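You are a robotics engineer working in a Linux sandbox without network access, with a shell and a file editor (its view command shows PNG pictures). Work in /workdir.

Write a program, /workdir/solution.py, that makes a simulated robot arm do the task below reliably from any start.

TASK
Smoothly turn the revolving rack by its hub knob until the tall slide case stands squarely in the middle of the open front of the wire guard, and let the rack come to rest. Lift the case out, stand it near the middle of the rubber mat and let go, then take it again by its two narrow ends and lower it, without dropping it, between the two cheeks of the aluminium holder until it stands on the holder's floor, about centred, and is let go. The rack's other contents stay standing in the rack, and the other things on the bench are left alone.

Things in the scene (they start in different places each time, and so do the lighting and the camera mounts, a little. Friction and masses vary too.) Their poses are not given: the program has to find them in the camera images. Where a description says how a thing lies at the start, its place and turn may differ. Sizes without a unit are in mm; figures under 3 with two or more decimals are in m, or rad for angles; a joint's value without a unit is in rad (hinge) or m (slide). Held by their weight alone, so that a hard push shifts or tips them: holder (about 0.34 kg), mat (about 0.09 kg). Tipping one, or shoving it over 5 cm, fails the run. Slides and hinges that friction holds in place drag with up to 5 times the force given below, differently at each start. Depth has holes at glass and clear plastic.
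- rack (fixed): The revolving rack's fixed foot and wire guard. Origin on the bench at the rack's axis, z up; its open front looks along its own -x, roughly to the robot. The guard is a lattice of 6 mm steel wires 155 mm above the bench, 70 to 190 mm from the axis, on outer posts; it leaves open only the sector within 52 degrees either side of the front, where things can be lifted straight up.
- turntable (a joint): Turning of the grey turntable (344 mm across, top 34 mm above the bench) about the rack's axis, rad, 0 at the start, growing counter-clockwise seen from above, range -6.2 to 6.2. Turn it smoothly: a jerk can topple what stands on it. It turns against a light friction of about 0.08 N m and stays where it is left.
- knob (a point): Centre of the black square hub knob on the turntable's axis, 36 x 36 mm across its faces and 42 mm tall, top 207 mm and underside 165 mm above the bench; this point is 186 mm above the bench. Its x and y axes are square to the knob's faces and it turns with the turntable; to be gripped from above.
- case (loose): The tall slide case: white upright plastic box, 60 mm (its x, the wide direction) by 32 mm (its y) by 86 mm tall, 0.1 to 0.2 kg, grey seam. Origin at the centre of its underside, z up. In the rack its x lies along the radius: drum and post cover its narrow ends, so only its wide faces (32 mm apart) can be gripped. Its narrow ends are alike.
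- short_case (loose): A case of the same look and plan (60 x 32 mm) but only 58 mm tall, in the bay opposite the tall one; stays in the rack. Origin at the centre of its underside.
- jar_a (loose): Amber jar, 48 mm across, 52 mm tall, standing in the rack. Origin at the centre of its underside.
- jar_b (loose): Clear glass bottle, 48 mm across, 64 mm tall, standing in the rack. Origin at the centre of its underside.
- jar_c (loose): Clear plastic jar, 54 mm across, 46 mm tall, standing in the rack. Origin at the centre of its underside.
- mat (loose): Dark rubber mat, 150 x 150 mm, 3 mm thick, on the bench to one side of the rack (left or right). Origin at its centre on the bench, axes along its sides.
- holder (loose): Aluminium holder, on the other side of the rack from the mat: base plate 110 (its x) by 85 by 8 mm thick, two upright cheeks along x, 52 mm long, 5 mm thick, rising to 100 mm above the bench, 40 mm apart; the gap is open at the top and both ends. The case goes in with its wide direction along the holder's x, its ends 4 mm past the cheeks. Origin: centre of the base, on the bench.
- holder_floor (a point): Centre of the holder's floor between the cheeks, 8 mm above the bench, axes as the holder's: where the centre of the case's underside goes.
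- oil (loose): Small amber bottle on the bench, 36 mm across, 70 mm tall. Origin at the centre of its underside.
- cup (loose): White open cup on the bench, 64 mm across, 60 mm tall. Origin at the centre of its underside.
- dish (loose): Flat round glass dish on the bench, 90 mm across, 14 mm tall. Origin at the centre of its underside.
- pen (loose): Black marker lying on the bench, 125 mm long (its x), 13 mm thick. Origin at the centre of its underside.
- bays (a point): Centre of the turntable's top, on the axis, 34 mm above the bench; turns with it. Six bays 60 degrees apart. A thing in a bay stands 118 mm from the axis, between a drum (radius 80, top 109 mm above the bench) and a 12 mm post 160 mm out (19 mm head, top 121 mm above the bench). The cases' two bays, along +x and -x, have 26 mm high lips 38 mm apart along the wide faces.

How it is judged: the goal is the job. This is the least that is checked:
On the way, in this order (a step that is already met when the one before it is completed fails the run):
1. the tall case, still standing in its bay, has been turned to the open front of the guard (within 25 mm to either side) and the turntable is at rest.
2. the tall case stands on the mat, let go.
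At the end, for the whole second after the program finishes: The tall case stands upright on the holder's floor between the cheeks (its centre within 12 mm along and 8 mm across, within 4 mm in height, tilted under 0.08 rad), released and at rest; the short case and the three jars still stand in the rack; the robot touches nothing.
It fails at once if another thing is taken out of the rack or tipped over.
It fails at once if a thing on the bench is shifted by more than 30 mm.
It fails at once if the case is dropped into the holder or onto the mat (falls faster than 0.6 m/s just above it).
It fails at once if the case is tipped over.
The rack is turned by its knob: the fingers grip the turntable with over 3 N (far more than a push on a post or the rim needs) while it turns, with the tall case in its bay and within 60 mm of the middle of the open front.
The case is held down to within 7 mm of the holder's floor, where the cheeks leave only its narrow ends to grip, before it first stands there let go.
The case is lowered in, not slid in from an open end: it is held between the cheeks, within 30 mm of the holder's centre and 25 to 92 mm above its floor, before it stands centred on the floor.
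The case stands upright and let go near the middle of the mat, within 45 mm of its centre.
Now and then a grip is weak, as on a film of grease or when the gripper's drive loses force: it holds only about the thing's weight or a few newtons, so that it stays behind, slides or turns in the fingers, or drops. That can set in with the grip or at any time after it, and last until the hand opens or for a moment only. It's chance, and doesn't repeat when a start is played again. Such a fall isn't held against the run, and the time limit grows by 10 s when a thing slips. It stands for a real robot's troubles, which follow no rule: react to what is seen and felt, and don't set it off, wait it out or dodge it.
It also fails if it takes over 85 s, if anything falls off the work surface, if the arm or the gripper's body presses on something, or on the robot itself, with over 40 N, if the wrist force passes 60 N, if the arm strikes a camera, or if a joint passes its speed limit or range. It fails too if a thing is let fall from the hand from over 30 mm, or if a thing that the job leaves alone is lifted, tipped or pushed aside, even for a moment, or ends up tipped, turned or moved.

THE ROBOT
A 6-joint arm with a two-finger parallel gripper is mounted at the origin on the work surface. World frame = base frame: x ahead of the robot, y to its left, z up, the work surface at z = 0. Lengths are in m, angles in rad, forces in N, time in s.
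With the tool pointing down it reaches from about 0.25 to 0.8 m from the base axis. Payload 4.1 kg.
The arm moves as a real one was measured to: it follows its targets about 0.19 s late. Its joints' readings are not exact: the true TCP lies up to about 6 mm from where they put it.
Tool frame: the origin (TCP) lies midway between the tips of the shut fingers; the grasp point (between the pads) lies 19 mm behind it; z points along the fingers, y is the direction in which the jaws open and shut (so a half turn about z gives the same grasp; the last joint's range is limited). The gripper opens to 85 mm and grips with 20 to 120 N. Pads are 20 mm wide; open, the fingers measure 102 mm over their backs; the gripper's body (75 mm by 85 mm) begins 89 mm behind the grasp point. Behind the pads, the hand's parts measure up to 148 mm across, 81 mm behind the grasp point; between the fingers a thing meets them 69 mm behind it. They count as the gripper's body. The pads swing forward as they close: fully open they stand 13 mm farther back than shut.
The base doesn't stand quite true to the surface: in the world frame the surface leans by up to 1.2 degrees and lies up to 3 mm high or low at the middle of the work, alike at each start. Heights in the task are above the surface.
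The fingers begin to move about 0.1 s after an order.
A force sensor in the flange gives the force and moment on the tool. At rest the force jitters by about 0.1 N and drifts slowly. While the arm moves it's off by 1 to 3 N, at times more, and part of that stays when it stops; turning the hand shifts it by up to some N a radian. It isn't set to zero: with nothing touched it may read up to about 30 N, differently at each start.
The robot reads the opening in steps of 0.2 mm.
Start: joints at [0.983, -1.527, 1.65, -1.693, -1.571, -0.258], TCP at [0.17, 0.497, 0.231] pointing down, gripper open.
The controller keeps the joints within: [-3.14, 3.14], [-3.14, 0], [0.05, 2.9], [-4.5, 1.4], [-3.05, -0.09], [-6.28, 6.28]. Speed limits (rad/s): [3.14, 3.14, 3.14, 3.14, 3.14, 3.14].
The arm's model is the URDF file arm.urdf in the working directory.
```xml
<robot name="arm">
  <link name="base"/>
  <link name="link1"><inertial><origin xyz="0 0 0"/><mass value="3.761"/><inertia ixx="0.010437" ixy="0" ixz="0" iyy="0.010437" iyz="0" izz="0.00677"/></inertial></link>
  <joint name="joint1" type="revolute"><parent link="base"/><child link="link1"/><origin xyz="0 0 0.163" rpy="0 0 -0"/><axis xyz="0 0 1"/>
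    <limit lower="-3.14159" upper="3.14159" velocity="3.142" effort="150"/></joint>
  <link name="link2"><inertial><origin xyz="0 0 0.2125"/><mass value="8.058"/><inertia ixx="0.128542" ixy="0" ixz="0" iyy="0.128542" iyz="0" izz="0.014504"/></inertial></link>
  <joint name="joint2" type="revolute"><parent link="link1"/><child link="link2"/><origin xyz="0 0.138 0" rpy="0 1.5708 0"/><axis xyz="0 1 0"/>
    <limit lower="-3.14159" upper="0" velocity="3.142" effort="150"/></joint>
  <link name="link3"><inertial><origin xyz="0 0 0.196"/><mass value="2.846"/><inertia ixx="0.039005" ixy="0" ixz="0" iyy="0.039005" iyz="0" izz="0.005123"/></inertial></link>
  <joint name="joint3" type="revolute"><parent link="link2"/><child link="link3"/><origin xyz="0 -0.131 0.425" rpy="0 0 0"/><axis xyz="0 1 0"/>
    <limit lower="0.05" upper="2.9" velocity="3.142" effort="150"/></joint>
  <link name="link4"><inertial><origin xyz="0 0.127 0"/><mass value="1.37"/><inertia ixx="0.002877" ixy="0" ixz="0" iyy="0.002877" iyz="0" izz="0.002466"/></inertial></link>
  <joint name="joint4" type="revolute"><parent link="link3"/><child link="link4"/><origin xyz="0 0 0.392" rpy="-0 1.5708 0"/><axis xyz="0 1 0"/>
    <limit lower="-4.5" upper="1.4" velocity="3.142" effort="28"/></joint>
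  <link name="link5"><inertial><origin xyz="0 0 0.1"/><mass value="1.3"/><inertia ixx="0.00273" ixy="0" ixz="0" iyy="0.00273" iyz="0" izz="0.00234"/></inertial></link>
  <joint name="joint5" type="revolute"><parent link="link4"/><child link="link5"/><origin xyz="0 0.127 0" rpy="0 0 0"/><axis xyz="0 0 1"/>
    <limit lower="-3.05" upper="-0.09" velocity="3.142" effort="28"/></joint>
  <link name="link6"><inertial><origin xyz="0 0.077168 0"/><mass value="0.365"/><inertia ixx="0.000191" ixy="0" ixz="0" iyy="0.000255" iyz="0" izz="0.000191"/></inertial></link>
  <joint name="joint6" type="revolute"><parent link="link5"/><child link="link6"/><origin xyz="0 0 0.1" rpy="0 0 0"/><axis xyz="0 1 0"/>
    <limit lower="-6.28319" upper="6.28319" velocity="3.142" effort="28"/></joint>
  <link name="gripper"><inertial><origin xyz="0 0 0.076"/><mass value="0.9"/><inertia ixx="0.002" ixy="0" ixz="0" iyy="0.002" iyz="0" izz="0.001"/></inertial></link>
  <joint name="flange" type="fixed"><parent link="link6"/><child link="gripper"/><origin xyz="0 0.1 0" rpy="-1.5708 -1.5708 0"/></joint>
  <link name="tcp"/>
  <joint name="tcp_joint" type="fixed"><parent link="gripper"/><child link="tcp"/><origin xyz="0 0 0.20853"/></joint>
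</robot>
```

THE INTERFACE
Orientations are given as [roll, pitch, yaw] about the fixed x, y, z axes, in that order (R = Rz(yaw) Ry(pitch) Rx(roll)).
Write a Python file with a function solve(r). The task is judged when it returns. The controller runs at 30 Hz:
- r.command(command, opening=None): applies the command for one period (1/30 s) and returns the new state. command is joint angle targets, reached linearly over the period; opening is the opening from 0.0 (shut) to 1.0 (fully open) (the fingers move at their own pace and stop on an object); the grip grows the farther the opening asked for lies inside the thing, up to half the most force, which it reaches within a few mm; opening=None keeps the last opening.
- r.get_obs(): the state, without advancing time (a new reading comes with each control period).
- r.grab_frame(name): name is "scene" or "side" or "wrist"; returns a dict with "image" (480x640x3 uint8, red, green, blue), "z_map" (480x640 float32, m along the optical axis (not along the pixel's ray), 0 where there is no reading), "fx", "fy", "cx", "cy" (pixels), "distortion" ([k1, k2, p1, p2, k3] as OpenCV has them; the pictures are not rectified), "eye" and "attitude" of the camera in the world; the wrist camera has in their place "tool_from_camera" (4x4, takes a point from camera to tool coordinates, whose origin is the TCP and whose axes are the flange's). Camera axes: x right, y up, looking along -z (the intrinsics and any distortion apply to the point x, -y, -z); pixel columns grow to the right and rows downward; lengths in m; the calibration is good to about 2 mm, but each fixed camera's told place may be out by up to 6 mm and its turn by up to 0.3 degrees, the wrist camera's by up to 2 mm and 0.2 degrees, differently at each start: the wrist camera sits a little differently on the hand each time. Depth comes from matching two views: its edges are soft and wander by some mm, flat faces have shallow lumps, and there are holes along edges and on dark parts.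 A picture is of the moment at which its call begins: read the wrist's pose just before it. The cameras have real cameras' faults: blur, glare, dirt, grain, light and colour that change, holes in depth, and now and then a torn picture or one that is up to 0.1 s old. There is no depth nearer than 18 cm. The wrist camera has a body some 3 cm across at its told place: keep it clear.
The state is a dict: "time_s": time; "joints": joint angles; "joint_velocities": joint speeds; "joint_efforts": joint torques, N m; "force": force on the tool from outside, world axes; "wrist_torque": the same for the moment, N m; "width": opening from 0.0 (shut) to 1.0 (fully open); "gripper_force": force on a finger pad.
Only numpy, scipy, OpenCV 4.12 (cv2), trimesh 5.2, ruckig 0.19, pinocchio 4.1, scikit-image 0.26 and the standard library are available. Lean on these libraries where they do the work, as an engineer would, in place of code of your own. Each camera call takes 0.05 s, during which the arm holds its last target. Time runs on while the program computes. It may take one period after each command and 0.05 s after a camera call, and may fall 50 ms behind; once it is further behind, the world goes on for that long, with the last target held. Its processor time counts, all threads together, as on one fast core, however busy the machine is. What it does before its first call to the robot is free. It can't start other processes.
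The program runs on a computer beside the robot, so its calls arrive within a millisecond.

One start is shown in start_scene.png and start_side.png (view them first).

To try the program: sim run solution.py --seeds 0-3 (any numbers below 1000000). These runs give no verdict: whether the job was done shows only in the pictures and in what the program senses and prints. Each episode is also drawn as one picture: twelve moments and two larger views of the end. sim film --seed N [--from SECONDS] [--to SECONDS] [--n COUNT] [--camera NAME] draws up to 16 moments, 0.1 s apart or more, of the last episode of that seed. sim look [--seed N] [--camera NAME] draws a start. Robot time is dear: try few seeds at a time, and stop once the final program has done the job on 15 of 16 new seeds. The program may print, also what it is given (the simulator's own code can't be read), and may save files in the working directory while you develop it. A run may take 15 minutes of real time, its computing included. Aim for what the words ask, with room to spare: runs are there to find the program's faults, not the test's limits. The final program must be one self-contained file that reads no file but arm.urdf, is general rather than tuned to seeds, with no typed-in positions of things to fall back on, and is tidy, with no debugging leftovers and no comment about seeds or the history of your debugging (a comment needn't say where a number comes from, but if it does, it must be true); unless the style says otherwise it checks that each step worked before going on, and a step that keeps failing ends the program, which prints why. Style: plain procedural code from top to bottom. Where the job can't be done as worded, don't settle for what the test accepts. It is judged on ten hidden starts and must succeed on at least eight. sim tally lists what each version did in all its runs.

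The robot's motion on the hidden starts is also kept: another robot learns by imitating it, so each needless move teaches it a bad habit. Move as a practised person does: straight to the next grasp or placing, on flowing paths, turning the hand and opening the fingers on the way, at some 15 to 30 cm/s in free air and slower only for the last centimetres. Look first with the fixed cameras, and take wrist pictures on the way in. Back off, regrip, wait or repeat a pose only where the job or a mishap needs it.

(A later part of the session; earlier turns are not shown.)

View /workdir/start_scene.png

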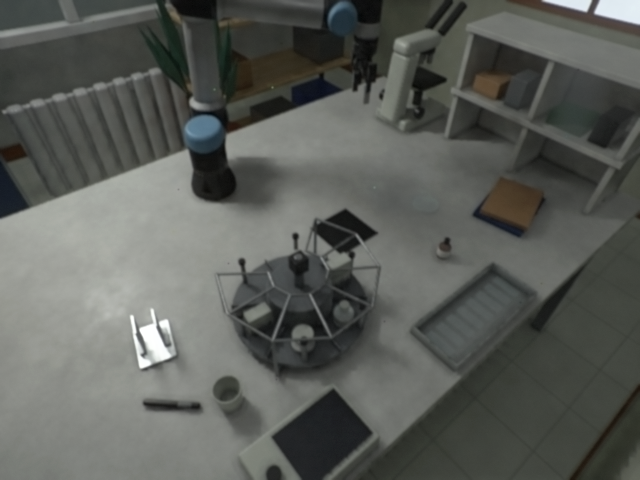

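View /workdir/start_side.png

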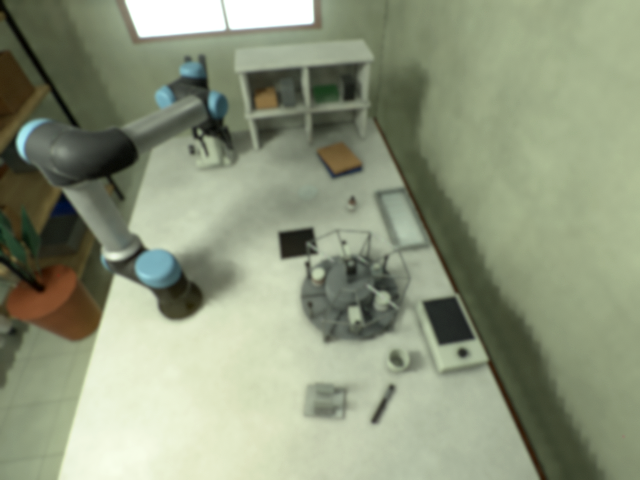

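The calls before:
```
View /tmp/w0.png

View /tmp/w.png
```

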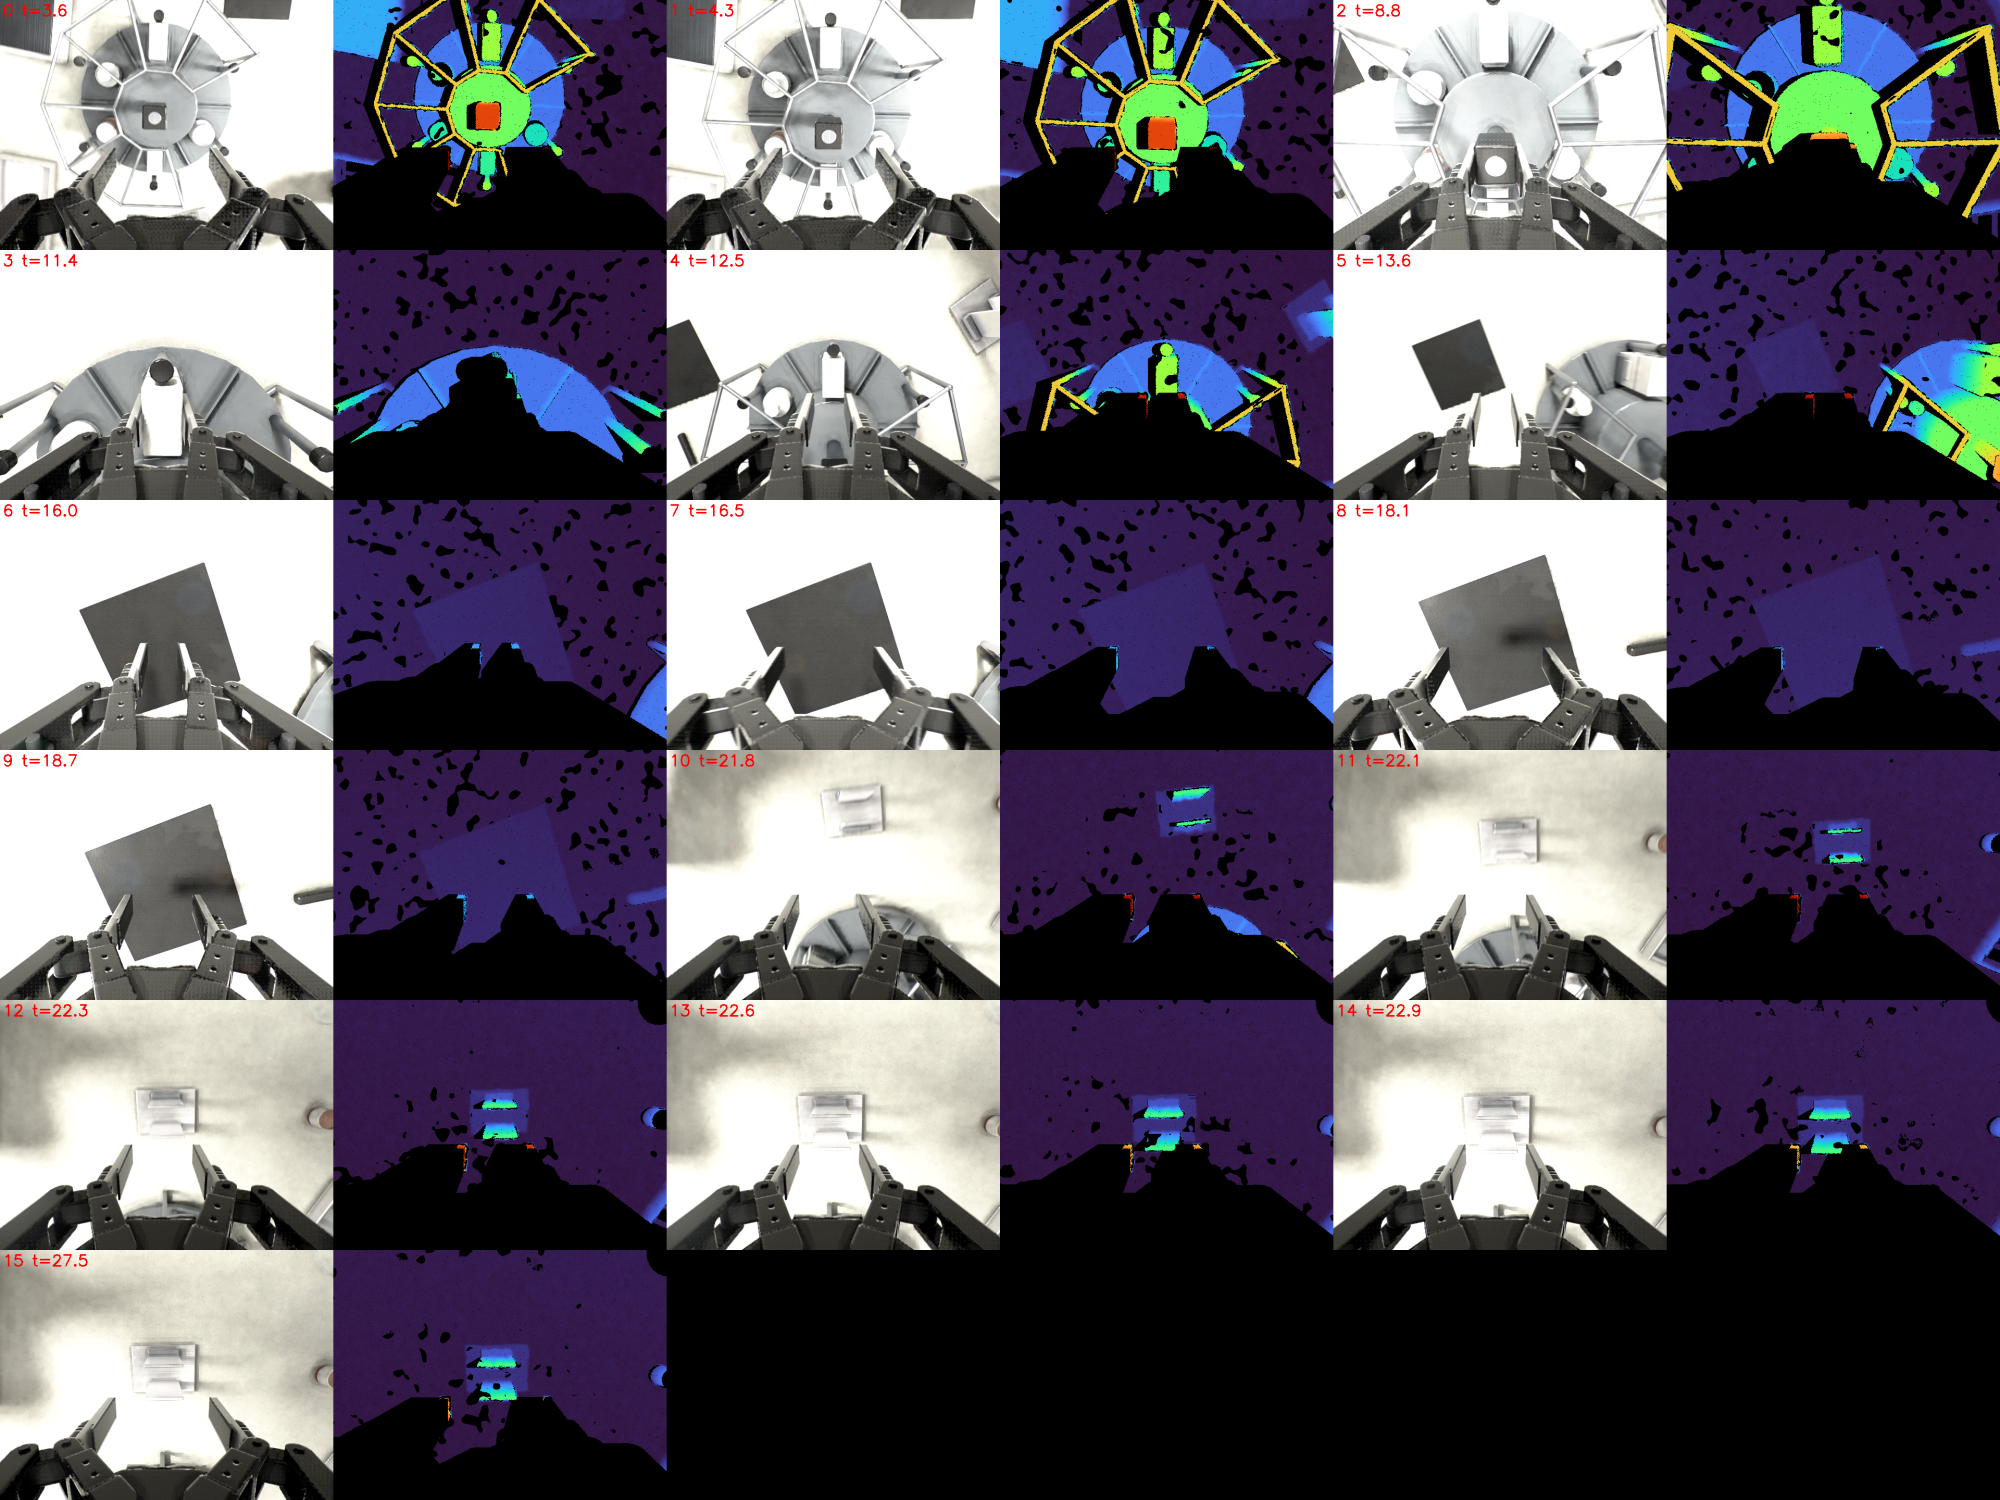

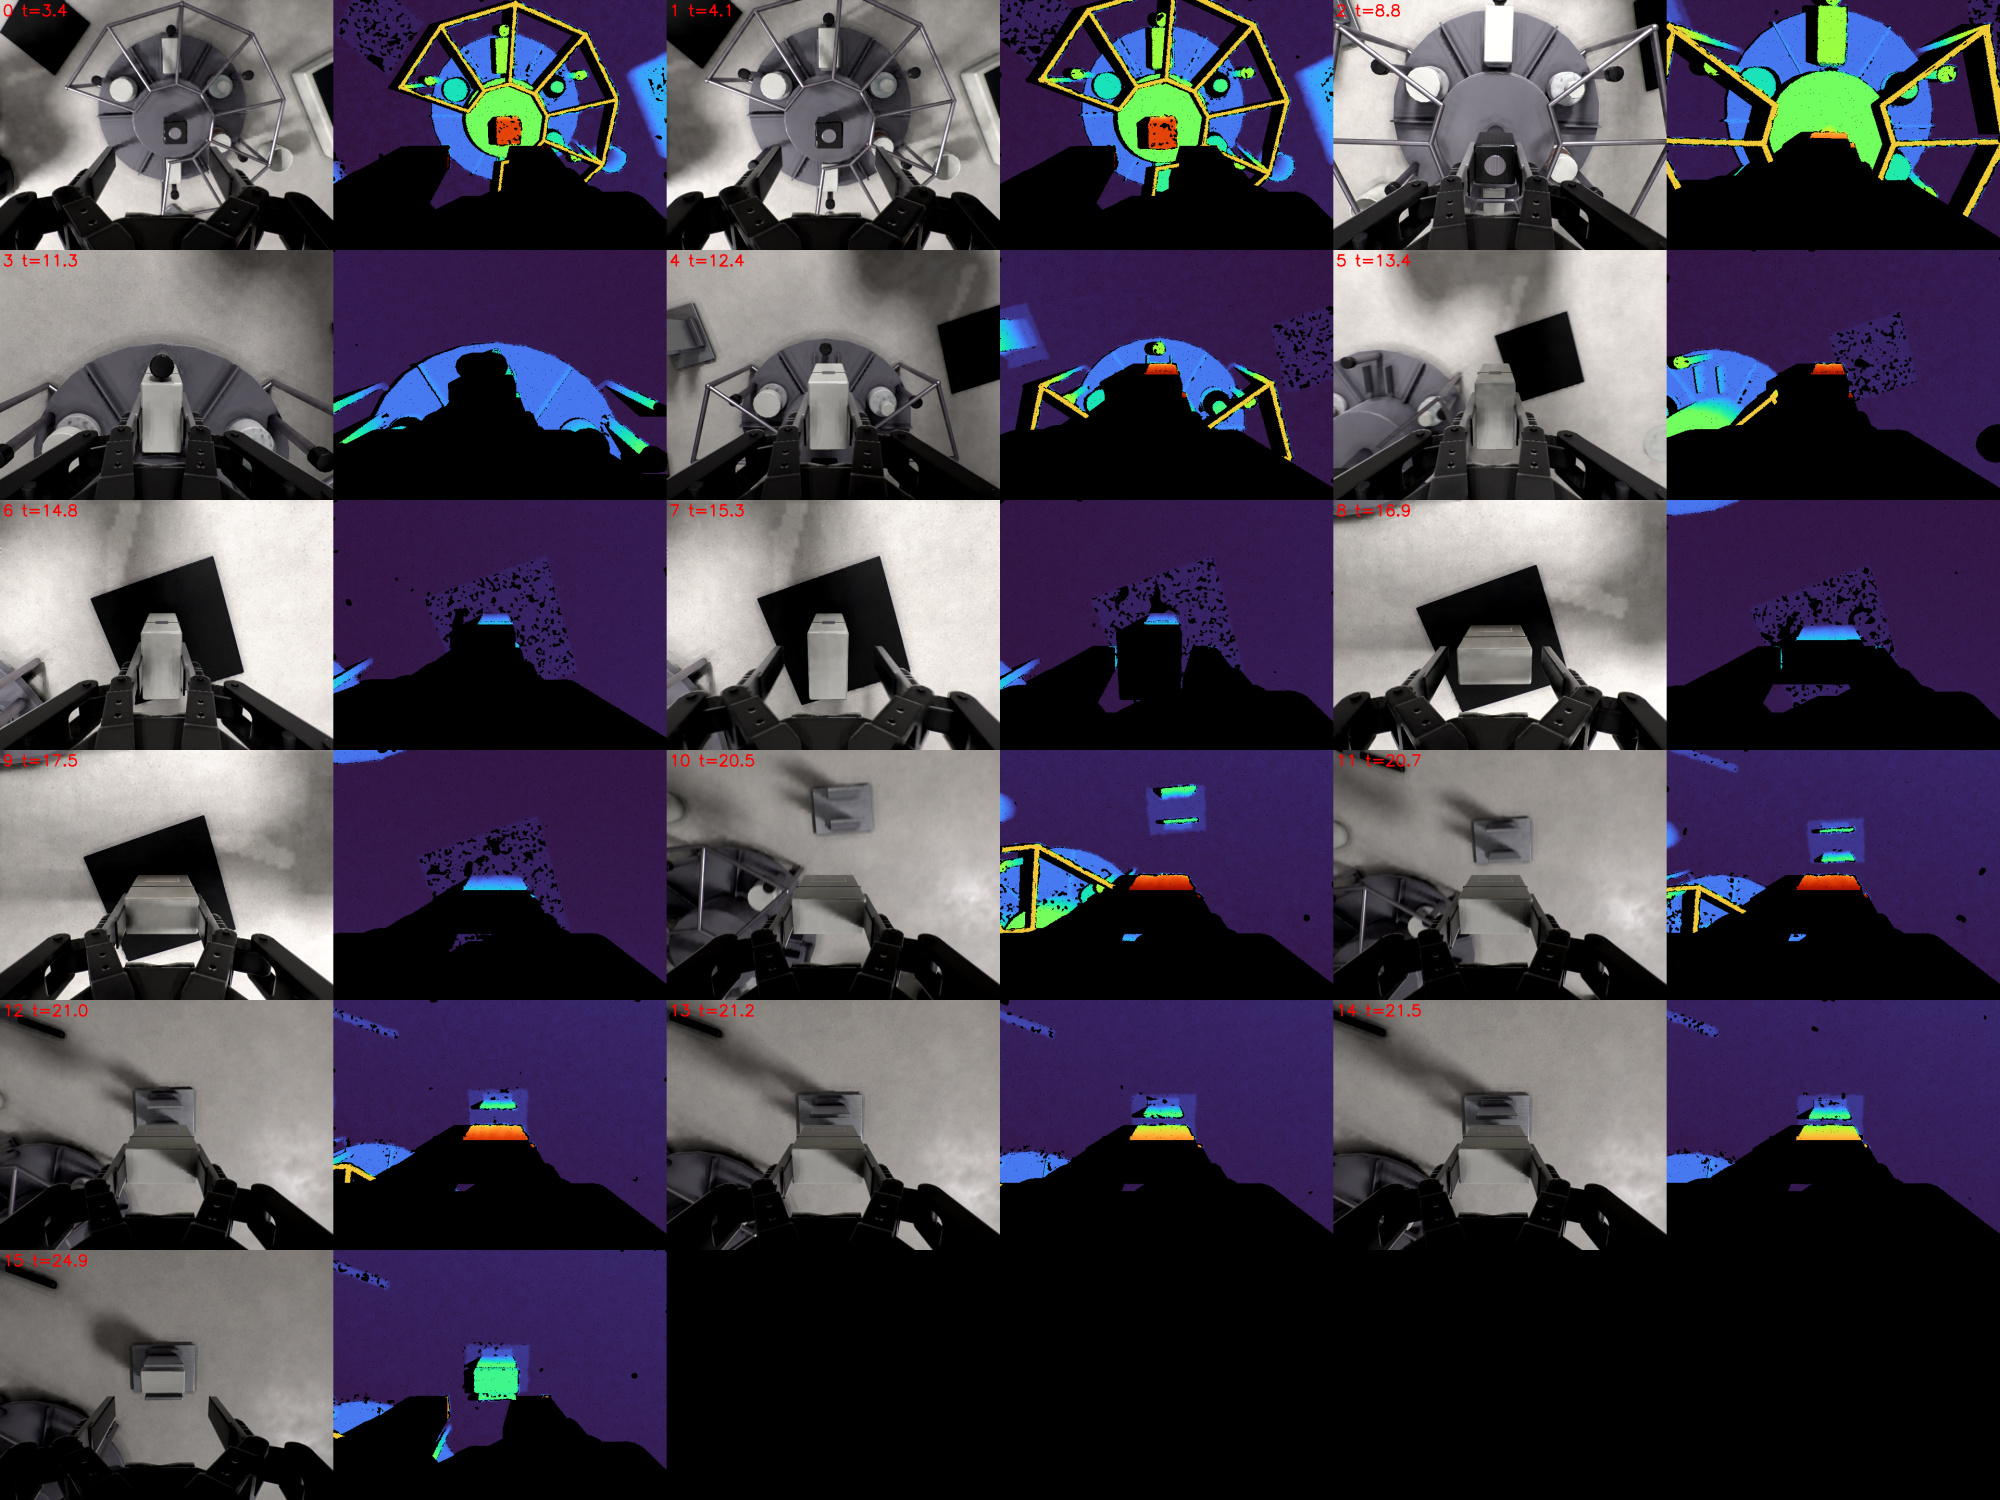

